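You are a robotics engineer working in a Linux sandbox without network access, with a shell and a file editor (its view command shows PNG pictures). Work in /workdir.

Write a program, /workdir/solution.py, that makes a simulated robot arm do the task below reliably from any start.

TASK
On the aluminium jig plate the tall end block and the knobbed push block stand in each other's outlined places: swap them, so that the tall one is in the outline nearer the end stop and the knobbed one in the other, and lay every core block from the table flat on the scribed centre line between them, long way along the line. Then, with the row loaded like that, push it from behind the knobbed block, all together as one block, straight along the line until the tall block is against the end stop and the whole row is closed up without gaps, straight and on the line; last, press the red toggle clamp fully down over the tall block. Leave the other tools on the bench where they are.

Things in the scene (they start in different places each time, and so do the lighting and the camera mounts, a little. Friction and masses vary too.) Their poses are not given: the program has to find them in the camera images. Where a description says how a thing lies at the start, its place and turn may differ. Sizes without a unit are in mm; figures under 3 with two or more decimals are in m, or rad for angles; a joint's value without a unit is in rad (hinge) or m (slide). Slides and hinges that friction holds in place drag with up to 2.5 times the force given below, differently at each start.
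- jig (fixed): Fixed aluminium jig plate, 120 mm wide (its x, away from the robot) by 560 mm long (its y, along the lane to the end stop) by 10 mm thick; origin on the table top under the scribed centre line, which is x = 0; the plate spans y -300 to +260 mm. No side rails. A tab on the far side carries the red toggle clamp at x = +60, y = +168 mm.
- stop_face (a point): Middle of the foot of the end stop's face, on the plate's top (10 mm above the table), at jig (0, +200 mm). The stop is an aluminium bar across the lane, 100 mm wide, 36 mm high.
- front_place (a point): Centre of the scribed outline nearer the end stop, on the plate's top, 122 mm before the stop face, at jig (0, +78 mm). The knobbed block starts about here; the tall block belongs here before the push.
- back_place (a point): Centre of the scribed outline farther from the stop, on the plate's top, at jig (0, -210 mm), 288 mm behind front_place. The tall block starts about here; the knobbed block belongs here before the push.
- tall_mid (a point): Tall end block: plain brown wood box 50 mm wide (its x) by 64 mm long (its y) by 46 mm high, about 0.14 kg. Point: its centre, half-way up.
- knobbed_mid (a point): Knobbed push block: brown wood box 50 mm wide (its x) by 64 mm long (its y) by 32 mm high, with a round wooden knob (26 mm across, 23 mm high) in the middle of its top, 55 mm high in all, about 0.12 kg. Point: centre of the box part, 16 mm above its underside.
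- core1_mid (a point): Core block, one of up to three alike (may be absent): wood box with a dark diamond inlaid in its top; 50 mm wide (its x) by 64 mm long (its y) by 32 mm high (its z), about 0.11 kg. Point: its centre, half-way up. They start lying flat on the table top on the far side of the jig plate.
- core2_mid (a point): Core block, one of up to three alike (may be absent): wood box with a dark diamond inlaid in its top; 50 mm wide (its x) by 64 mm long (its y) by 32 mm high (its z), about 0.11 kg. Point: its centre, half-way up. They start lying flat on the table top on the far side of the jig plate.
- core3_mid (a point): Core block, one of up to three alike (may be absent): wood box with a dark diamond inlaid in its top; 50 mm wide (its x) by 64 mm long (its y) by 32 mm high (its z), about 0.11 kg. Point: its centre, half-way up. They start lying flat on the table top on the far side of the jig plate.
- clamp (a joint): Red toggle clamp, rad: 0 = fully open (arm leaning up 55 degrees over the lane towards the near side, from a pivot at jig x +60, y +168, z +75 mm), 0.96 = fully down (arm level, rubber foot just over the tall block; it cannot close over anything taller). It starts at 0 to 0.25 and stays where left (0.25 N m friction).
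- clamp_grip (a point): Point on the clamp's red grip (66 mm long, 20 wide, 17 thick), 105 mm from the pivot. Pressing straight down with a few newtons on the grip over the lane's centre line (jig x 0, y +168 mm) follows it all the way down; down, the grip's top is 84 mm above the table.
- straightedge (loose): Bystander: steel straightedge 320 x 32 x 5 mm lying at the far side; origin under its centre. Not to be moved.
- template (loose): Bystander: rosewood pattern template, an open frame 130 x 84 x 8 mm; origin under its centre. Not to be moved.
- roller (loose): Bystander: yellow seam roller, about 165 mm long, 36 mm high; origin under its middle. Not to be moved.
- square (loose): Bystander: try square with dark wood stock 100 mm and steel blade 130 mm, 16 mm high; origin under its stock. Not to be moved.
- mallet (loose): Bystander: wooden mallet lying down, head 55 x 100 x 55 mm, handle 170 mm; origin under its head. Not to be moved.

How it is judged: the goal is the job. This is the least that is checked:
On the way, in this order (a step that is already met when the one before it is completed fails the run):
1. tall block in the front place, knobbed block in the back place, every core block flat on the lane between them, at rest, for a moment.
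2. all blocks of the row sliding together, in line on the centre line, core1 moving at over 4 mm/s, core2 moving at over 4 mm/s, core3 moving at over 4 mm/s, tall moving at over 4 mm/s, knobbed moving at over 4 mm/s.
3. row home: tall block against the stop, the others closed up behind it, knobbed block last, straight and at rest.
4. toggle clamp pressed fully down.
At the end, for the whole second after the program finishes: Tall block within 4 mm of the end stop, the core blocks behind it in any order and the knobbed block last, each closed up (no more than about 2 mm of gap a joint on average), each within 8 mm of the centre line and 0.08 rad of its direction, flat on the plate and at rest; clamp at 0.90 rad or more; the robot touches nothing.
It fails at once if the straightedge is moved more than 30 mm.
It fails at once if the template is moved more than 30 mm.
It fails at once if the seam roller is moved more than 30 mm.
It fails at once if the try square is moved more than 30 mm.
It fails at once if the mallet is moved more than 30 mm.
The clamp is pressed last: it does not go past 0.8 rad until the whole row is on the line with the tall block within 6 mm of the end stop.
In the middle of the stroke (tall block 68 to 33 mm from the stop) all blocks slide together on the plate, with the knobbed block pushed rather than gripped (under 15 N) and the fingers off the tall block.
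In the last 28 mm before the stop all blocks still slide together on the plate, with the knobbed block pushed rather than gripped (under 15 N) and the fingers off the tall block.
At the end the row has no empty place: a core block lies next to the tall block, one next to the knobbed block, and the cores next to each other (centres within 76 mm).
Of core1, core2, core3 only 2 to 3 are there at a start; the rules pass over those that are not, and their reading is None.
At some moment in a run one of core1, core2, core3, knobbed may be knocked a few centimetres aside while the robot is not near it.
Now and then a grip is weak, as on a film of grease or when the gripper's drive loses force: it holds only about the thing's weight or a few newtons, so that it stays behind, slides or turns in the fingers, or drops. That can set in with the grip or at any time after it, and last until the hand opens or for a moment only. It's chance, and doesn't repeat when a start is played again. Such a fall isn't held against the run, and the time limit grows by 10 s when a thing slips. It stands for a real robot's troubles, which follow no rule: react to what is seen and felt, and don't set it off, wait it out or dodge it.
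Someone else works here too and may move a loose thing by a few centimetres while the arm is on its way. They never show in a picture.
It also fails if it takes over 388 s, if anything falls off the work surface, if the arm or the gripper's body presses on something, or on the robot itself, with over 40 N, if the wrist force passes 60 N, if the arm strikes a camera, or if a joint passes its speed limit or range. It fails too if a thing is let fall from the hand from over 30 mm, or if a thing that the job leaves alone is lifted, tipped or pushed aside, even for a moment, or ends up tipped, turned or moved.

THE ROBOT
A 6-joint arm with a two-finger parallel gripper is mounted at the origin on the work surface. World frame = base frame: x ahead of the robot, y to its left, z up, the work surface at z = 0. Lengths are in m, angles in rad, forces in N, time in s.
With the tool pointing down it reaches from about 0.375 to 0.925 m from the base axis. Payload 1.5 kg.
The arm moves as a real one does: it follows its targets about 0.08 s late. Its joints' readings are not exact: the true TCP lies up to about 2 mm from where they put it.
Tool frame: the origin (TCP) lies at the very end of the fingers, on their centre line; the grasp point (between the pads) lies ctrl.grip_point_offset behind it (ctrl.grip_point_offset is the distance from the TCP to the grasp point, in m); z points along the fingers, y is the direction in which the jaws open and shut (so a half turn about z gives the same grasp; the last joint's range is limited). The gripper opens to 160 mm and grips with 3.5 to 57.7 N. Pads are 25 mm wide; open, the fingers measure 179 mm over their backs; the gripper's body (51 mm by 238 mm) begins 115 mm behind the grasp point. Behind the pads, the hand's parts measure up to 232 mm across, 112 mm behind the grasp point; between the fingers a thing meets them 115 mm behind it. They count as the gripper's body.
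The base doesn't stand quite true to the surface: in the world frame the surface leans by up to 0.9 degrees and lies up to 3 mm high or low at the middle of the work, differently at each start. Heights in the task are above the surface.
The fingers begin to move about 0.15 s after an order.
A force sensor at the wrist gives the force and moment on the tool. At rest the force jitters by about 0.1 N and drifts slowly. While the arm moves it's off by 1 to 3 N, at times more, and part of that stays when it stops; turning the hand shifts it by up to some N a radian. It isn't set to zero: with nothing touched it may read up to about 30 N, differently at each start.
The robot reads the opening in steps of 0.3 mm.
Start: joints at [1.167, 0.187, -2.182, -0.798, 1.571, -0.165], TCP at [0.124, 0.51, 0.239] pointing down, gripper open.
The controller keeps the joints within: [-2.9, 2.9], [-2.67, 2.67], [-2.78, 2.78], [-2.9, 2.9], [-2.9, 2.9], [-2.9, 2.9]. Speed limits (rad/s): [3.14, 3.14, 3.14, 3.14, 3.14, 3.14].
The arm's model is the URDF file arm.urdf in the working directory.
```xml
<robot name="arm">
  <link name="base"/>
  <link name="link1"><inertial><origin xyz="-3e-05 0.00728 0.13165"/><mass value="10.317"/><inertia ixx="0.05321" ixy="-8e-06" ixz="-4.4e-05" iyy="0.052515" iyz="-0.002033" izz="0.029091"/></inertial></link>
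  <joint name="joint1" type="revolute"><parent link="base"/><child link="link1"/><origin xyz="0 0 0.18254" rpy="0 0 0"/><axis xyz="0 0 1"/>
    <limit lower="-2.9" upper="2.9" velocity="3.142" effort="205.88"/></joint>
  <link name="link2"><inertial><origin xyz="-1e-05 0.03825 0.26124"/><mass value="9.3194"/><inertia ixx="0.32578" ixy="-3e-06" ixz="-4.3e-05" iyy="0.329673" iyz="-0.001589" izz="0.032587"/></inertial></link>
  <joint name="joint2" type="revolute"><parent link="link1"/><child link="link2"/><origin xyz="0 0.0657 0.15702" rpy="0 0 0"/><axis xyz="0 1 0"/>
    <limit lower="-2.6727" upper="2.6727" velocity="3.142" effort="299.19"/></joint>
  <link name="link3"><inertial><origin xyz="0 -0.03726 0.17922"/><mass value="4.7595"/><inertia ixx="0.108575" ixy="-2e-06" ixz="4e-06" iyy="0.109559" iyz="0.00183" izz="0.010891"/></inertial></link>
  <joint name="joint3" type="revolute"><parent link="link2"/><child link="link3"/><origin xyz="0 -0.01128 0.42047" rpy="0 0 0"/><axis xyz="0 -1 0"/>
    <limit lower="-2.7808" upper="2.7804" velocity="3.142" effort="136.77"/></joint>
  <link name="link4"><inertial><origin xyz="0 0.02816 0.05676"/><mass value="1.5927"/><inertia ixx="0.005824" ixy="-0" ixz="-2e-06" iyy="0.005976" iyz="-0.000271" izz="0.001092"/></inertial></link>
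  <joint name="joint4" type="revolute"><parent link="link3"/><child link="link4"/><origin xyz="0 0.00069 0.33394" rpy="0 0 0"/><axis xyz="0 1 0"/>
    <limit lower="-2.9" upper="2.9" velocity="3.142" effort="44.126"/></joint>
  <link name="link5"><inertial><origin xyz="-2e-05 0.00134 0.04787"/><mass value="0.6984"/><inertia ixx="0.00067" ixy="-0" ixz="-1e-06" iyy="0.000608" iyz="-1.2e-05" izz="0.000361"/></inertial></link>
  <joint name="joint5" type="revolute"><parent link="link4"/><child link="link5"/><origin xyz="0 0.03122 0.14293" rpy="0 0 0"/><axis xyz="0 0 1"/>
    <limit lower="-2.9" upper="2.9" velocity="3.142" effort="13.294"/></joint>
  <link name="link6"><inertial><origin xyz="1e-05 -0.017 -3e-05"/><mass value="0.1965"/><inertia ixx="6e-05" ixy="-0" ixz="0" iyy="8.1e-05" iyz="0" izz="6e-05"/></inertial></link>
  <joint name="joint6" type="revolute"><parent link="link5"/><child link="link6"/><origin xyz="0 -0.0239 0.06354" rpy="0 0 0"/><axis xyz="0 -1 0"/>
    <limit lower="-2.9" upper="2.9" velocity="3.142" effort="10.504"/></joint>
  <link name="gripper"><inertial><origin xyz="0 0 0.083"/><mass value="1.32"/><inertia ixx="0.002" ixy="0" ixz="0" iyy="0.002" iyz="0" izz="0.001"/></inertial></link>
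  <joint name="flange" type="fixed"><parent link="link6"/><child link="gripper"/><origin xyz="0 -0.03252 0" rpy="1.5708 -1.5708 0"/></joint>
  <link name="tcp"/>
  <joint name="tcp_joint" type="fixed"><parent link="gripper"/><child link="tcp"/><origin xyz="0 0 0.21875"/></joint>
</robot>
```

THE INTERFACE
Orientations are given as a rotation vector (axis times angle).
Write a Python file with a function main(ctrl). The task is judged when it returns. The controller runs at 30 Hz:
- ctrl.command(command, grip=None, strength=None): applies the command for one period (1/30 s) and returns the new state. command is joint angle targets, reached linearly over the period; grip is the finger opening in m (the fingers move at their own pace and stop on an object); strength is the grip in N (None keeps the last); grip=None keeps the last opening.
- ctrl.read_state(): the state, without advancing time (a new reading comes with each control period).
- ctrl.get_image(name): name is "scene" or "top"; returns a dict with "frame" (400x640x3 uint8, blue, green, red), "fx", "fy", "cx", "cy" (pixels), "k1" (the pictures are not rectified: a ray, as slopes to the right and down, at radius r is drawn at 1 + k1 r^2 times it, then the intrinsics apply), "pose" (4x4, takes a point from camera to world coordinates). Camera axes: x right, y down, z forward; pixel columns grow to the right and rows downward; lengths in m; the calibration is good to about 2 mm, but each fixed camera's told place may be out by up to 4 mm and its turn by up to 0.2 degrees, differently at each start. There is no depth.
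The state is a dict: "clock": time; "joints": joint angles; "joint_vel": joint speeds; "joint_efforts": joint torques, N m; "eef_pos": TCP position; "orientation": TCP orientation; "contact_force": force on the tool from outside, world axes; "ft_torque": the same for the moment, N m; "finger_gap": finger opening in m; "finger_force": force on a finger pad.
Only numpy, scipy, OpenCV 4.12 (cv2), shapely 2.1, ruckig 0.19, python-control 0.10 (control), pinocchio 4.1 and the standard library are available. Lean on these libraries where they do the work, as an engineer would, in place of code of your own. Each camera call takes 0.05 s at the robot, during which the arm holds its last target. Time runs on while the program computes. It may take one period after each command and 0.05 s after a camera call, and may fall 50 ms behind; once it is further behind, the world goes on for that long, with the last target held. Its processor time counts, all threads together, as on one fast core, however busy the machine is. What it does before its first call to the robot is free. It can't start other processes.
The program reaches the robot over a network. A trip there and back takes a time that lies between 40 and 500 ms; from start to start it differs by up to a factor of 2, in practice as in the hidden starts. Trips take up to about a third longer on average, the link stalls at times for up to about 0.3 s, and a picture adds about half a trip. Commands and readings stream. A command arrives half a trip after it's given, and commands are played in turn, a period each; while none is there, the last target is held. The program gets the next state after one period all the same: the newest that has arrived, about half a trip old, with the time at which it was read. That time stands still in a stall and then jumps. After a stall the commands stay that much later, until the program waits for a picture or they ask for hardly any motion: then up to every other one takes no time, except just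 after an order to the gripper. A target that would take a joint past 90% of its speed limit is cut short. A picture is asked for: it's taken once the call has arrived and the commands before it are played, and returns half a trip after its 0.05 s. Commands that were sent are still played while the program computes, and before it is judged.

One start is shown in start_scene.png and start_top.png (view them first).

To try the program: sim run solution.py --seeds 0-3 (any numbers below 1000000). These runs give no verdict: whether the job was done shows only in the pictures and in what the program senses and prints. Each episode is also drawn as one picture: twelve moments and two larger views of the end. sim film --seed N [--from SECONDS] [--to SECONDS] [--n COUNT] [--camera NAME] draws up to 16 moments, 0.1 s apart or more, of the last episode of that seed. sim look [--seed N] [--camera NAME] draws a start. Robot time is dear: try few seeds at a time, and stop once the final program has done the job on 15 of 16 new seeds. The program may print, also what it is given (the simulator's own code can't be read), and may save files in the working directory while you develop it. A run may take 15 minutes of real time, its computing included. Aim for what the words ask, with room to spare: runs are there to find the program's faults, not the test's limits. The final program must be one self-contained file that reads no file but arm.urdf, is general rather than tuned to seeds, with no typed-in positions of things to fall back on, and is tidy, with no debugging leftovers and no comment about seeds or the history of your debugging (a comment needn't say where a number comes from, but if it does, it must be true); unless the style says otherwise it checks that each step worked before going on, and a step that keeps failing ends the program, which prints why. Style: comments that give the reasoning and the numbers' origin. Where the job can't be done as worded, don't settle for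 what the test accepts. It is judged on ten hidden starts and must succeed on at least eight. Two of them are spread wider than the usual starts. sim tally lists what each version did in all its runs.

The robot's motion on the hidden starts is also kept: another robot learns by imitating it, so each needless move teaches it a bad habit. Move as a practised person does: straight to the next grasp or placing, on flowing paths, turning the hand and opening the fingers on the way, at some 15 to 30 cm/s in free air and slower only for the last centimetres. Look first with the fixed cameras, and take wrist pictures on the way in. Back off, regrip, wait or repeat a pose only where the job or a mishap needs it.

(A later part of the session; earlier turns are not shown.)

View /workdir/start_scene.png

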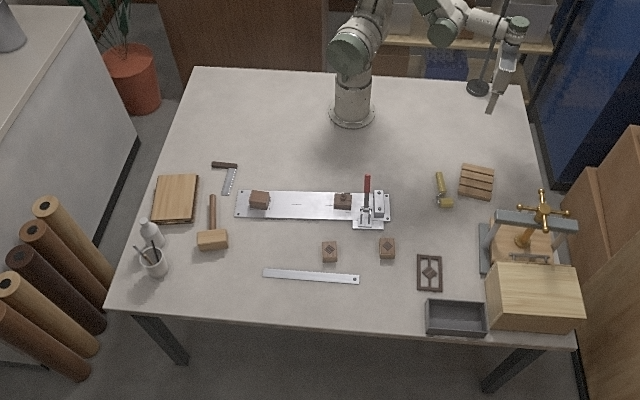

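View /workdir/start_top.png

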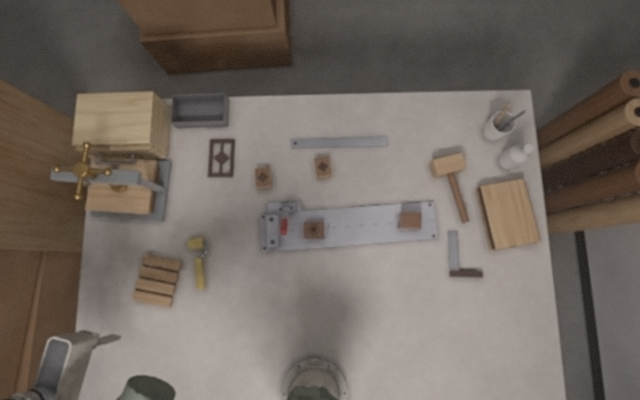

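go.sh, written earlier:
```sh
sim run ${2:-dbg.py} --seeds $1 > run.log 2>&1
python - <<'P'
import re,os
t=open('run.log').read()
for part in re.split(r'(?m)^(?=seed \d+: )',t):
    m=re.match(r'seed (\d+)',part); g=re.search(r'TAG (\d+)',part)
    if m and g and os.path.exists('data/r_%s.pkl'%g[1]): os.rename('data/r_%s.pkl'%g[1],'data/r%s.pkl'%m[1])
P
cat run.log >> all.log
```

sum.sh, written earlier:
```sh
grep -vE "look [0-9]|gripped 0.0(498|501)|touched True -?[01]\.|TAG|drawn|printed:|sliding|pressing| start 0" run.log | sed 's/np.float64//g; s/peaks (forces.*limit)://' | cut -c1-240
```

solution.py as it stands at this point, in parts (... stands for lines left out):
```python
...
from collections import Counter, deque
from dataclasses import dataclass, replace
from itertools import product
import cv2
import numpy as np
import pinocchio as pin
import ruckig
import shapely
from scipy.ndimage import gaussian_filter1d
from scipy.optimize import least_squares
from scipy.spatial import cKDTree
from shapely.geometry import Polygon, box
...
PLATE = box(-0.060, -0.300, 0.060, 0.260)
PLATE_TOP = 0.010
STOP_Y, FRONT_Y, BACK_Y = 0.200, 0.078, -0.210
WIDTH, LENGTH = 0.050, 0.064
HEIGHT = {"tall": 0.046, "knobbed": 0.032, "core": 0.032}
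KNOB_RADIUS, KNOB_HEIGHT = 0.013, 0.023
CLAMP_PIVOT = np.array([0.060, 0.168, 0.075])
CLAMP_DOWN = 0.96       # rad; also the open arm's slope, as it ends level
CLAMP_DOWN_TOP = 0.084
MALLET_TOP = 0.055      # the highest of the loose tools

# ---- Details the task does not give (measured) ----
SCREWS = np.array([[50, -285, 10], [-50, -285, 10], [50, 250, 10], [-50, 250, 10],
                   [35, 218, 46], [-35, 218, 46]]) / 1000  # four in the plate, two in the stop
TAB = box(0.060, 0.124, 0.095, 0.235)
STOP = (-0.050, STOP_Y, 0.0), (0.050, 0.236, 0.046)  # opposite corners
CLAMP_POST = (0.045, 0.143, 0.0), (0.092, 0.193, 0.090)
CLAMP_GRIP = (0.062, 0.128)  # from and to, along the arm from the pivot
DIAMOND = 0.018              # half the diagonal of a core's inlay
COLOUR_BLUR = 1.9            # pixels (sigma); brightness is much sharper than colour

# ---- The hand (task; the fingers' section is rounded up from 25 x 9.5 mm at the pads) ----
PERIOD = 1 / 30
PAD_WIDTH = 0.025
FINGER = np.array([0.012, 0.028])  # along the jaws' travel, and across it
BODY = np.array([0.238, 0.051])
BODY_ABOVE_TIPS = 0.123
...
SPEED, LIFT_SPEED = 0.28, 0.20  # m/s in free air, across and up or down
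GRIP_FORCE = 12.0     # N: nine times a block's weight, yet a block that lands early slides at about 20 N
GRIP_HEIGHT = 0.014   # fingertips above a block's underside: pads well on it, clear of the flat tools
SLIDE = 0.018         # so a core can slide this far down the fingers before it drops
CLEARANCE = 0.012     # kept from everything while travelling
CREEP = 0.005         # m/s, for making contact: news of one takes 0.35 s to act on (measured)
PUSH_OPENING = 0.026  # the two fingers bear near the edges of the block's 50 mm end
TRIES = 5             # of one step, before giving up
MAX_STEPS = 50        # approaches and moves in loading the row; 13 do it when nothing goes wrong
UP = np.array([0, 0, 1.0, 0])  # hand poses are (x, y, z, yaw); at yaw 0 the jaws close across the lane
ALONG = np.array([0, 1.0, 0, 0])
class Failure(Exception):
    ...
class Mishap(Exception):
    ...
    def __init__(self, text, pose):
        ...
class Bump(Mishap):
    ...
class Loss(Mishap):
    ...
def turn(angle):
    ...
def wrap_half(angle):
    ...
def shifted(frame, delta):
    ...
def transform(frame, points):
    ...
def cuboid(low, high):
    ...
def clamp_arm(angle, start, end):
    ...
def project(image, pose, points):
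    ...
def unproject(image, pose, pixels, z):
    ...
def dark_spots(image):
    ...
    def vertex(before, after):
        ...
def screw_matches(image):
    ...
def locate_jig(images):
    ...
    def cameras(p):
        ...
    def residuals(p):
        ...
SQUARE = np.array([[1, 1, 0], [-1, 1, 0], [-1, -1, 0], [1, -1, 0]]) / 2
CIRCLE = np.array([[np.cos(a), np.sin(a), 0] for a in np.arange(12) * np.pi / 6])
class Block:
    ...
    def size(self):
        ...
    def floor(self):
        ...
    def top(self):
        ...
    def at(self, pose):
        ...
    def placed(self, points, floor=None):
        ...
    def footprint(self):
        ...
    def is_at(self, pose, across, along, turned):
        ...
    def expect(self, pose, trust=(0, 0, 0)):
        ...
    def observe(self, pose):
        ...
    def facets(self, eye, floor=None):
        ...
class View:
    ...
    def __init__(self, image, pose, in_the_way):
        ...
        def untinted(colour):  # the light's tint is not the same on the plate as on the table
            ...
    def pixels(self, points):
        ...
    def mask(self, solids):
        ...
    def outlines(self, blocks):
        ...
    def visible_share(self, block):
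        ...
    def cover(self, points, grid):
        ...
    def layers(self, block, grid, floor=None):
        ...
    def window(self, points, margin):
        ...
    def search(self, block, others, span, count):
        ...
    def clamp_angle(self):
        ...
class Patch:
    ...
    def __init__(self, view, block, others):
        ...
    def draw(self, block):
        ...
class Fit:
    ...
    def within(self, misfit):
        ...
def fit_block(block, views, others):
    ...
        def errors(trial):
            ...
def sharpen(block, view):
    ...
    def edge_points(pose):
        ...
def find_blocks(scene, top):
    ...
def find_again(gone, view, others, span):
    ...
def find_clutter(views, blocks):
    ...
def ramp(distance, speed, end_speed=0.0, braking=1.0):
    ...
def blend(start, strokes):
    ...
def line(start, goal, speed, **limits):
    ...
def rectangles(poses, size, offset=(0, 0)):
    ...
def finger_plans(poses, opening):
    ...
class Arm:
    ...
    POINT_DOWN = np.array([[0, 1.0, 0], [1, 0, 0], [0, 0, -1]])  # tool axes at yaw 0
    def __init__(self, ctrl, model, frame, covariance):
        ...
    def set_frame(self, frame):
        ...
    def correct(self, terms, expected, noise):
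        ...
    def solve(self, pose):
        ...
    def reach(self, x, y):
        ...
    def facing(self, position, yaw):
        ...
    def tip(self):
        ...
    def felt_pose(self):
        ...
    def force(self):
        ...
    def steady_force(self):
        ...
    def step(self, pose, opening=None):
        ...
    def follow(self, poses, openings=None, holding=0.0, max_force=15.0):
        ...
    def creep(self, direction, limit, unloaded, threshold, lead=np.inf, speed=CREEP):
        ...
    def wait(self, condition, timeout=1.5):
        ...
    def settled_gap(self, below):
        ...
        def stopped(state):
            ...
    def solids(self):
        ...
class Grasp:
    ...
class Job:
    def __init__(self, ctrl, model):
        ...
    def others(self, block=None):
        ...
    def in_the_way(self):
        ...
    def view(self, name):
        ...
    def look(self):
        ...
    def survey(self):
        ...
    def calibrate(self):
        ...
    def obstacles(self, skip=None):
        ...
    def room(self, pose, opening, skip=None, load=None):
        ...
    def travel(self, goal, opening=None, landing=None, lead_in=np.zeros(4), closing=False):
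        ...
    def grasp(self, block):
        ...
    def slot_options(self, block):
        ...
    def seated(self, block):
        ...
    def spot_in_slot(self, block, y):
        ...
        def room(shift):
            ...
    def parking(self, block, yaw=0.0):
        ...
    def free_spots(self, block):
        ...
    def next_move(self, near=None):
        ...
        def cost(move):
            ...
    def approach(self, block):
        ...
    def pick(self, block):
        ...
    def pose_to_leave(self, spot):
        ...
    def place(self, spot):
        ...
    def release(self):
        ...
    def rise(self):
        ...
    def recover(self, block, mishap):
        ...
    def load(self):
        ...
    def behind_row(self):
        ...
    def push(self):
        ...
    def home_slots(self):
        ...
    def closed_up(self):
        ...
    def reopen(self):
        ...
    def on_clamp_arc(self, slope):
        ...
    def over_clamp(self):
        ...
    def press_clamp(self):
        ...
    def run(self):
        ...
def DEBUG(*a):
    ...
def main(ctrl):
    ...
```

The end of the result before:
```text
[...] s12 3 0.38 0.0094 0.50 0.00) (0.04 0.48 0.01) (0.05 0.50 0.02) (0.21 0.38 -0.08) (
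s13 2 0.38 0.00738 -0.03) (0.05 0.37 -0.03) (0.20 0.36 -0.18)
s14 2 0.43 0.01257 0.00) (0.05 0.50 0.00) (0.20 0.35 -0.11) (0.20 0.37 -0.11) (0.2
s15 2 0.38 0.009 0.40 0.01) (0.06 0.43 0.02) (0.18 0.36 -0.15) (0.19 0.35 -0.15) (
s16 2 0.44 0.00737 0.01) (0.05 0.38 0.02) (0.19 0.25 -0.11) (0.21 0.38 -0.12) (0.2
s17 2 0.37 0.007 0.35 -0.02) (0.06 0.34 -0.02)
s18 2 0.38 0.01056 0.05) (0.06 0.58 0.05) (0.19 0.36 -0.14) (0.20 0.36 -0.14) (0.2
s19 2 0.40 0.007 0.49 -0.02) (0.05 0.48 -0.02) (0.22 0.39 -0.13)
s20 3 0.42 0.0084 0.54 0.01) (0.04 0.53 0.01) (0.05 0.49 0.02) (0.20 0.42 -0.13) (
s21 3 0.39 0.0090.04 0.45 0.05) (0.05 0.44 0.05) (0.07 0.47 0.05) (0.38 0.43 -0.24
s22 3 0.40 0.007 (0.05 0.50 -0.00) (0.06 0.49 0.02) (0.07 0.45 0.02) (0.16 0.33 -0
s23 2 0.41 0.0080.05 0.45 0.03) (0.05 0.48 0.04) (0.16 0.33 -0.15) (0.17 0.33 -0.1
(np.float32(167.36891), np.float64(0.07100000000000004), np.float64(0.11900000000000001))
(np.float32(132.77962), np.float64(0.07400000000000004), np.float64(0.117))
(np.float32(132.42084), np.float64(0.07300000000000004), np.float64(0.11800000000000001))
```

```bash
cd /workdir; python - <<'E'
exec(open('dev/ed.py').read())
between("CLAMP_GRIP = (","DIAMOND =","CLAMP_GRIP = (0.070, 0.120)  # the stretch of the arm, from the pivot, that shows as pure red\n")
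save()
E
bash go.sh 4,6,9,11,16,18; bash dev/sum.sh
```

```text
seed 4: ran (63.23 s, 1.69 s of it while the program computed)
   {'wrist_N': 23.74, 'joint_speed': 0.65}
    5.4 gripped 0.0505 11.8603 0.018
    6.3 slipped
    knobbed block: it slipped out of the fingers
       relocate 1 [('t[  15.7 -212.4 1506.8]?', (0.37), (-0.26), (0.62)), ('t[  10.2 -210.1  126.3]?', (0.21), (-0.05), (0.62))]
    11.0 gripped 0.0508 11.706 0.018
       relocate 1 [('k[ 62.1 -11.4  41.1]?', (0.26), (-0.22), (0.67)), ('k[  47.5  -14.4 1561.1]?', (0.18), (2.09), (0.64))]
    knobbed block: found 15 mm from where it was expected
       relocate 1 [('k[61.5 -8.9  8. ]?', (0.16), (-0.14), (0.64)), ('k[  57.6  -12.6 1443.6]?', (0.35), (-0.02), (0.64))]
    knobbed block: found 14 mm from where it was expected
       relocate 1 [('k[ 59.  -11.2 -52.3]?', (0.26), (-0.21), (0.66)), ('k[  59.7  -14.  1541.3]?', (0.37), (-0.15), (0.67)), ('k[   58.9   -12.  -1293.4]?', (0.26), (-0.08), (0.66)), ('k[ 25.9 -19.2 149.8]?', (0.46), (0.11), (0.6))]
    23.8 touched False -5.2
    30.0 touched True 2.2
       relocate 3 [('k[   9.6 -209.3 1563.6]?', (0.64), (-0.52), (0.73)), ('k[   4.6 -207.6   28.2]?', (0.48), (-0.55), (0.7)), ('c[  13.3    7.5 -156.2]?', (0.65), (0.55), (0.6)), ('c[  17.3    5.5 1403.1]?', (0.85), (0.41), (0.61)), ('c[ 
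       relocate 3 [('c[  13.3    7.5 -156.2]?', (0.65), (0.55), (0.6)), ('c[  17.3    5.5 1403.1]?', (0.85), (0.41), (0.61)), ('c[ 16.6 -63.3  55.6]?', (0.94), (0.6), (0.64)), ('c[  17.7  -63.8 1551.3]?', (1.08), (0.52), (0.66)), ('c[ 10.4 
       relocate 3 [('k[   9.6    7.7 -126.9]?', (0.53), (-0.09), (0.6)), ('k[  15.2    6.6 1427.1]?', (0.74), (0.1), (0.61)), ('k[   9.6 -209.3 1563.6]?', (0.64), (-0.52), (0.73)), ('k[   4.6 -207.6   28.2]?', (0.48), (-0.55), (0.7)), ('c[ 
       relocate 3 [('c[  13.3    7.5 -156.2]?', (0.65), (0.55), (0.6)), ('c[  17.3    5.5 1403.1]?', (0.85), (0.41), (0.61)), ('c[ 16.6 -63.3  55.6]?', (0.94), (0.6), (0.64)), ('c[  17.7  -63.8 1551.3]?', (1.08), (0.52), (0.66)), ('c[ 10.4 
    54.4 stopped True 0.0007 [-0.6 -6.1 -0.7]
    59.9 pressed True 0.0852 [-1.7 -0.7 10.6]
    61.1 clamp 0.96
    done: the row is home and clamped
seed 6: ran (24.63 s, 0.6 s of it while the program computed)
   {'wrist_N': 16.06, 'joint_speed': 0.67}; upsets: ['core1 knocked at 20.4 s']
    19.7 touched False -4.7
       relocate 2 [('c[ 202.8  -68.4 -831.7]?', (0.24), (0.79), (0.59)), ('c[180.6 -53.1 701.3]?', (0.42), (0.45), (0.6)), ('c[ 163.8  -27.5 1424.9]?', (0.26), (0.82), (0.6)), ('c[151.8 -37.4 456.7]?', (0.54), (-0.95), (0.61)), ('c[ 202.8  
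       relocate 2 [('c[  205.    -75.1 -1024.6]?', (0.1), (0.71), (0.59)), ('c[199.7 -78.  646.8]?', (0.29), (0.41), (0.6))]
    core block: found 47 mm from where it was expected
    stopped: no room for the fingers around the core block
seed 9: ran (77.58 s, 1.18 s of it while the program computed)
   {'wrist_N': 25.45, 'joint_speed': 0.67}; upsets: ['core1 was moved 22 mm at 10.2 s', 'knobbed knocked at 53.4 s']
    6.1 slipped
    knobbed block: it slipped out of the fingers
       relocate 1 [('c[ 141.4 -209.4 1339.9]?', (0.05), (0.47), (0.63)), ('c[ 135.2 -206.  -242.8]?', (0.2), (0.11), (0.63))]
    core block: found 20 mm from where it was expected
    17.2 gripped 0.0542 11.3674 0.0081
    25.5 touched True 3.0
       relocate 1 [('c[  8.7 -61.1  24.8]?', (0.03), (0.45), (0.6)), ('c[  15.7  -56.4 1519.3]?', (0.22), (0.35), (0.6)), ('c[  8.7 -61.2  24.5]?', (0.03), (0.45), (0.6)), ('c[  15.9  -56.5 1518.7]?', (0.22), (0.35), (0.6))]
    core block: found 10 mm from where it was expected
    48.6 slipped
    core block: it slipped out of the fingers
       relocate 1 [('c[  120.5  -281.  -1413.3]?', (0.05), (0.46), (0.64)), ('c[ 109.5 -285.9  315. ]?', (0.3), (-0.54), (0.65)), ('c[  120.5  -281.  -1413.9]?', (0.05), (0.46), (0.64)), ('c[ 111.1 -286.6  367.2]?', (0.29), (-0.38), (0.65))
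    core block: found 11 mm from where it was expected
       relocate 1 [('k[ -32.2 -193.  -196.7]?', (0.05), (0.1), (0.61)), ('k[ -27.4 -197.8 1257.7]?', (0.2), (0.07), (0.62)), ('k[ -32.2 -193.  -196. ]?', (0.05), (0.1), (0.61)), ('k[ -27.3 -197.6 1258.6]?', (0.2), (0.07), (0.62))]
    knobbed block: found 41 mm from where it was expected
    68.2 stopped True -0.0006 [-0.1 -5.2 -2.1]
    74.3 pressed True 0.083 [-0.  -0.9 10.2]
    75.5 clamp 0.94
    done: the row is home and clamped
seed 11: ran (59.45 s, 0.56 s of it while the program computed)
   {'wrist_N': 27.25, 'joint_speed': 0.71}; upsets: ['knobbed knocked at 24.0 s']
    12.6 gripped 0.0508 11.7467 0.018
       relocate 1 [('k[  52.6 -192.    96.2]?', (0.08), (-0.14), (0.62)), ('k[  60.  -194.9 1556.3]?', (0.22), (-0.17), (0.62))]
    knobbed block: found 56 mm from where it was expected
    38.8 gripped 0.0515 11.5704 0.018
    48.3 stopped True 0.0012 [ 0.4 -5.   0. ]
    55.8 pressed True 0.0803 [-2.  -2.2 10.4]
    57.1 clamp 0.96
    done: the row is home and clamped
seed 16: ran (52.71 s, 0.64 s of it while the program computed)
   {'wrist_N': 24.11, 'joint_speed': 0.65}; upsets: ['core2 was moved 20 mm at 4.5 s']
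       relocate 1 [('c[  94.6  309.2 1477.6]?', (0.03), (0.44), (0.61)), ('c[ 83.7 308.1  13.1]?', (0.27), (-0.31), (0.62))]
    core block: found 20 mm from where it was expected
    44.0 stopped True -0.0015 [ 0.  -5.5  0.4]
    49.2 pressed True 0.0858 [-4.3  0.1 10.7]
    50.5 clamp 0.94
    done: the row is home and clamped
seed 18: ran (52.37 s, 0.65 s of it while the program computed)
   {'wrist_N': 26.07, 'joint_speed': 0.64}; upsets: ['core1 was moved 35 mm at 4.7 s', 'core2 knocked at 9.4 s']
       relocate 3 [('k[115.7   9.1   3.8]?', (0.25), (-0.19), (0.8)), ('k[ 122.6    7.2 1545.8]?', (0.5), (-0.01), (0.81)), ('c[  135.1  -120.8 -1499.8]?', (0.08), (0.8), (0.66)), ('c[ 128.5 -118.9   10.1]?', (0.26), (0.49), (0.69)), ('c[  
       relocate 3 [('k[115.7   9.1   3.8]?', (0.25), (-0.19), (0.8)), ('k[ 122.6    7.2 1545.8]?', (0.5), (-0.01), (0.81)), ('c[  135.1  -120.8 -1499.8]?', (0.08), (0.8), (0.66)), ('c[ 128.5 -118.9   10.1]?', (0.26), (0.49), (0.69)), ('c[  
       relocate 3 [('k[115.7   9.1   3.8]?', (0.25), (-0.19), (0.8)), ('k[ 122.6    7.2 1545.8]?', (0.5), (-0.01), (0.81))]
    core block: found 35 mm from where it was expected
    core block: found 46 mm from where it was expected
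    11.7 gripped 0.0505 11.8288 0.018
    23.4 gripped 0.0505 11.8742 0.018
    27.7 touched False -5.2
    36.2 touched False -5.2
    43.5 stopped True -0.0008 [-0.1 -5.   0.4]
    49.0 pressed True 0.0841 [-3.8 -1.8 10.7]
    50.3 clamp 0.88
    done: the row is home and clamped
6 run
```

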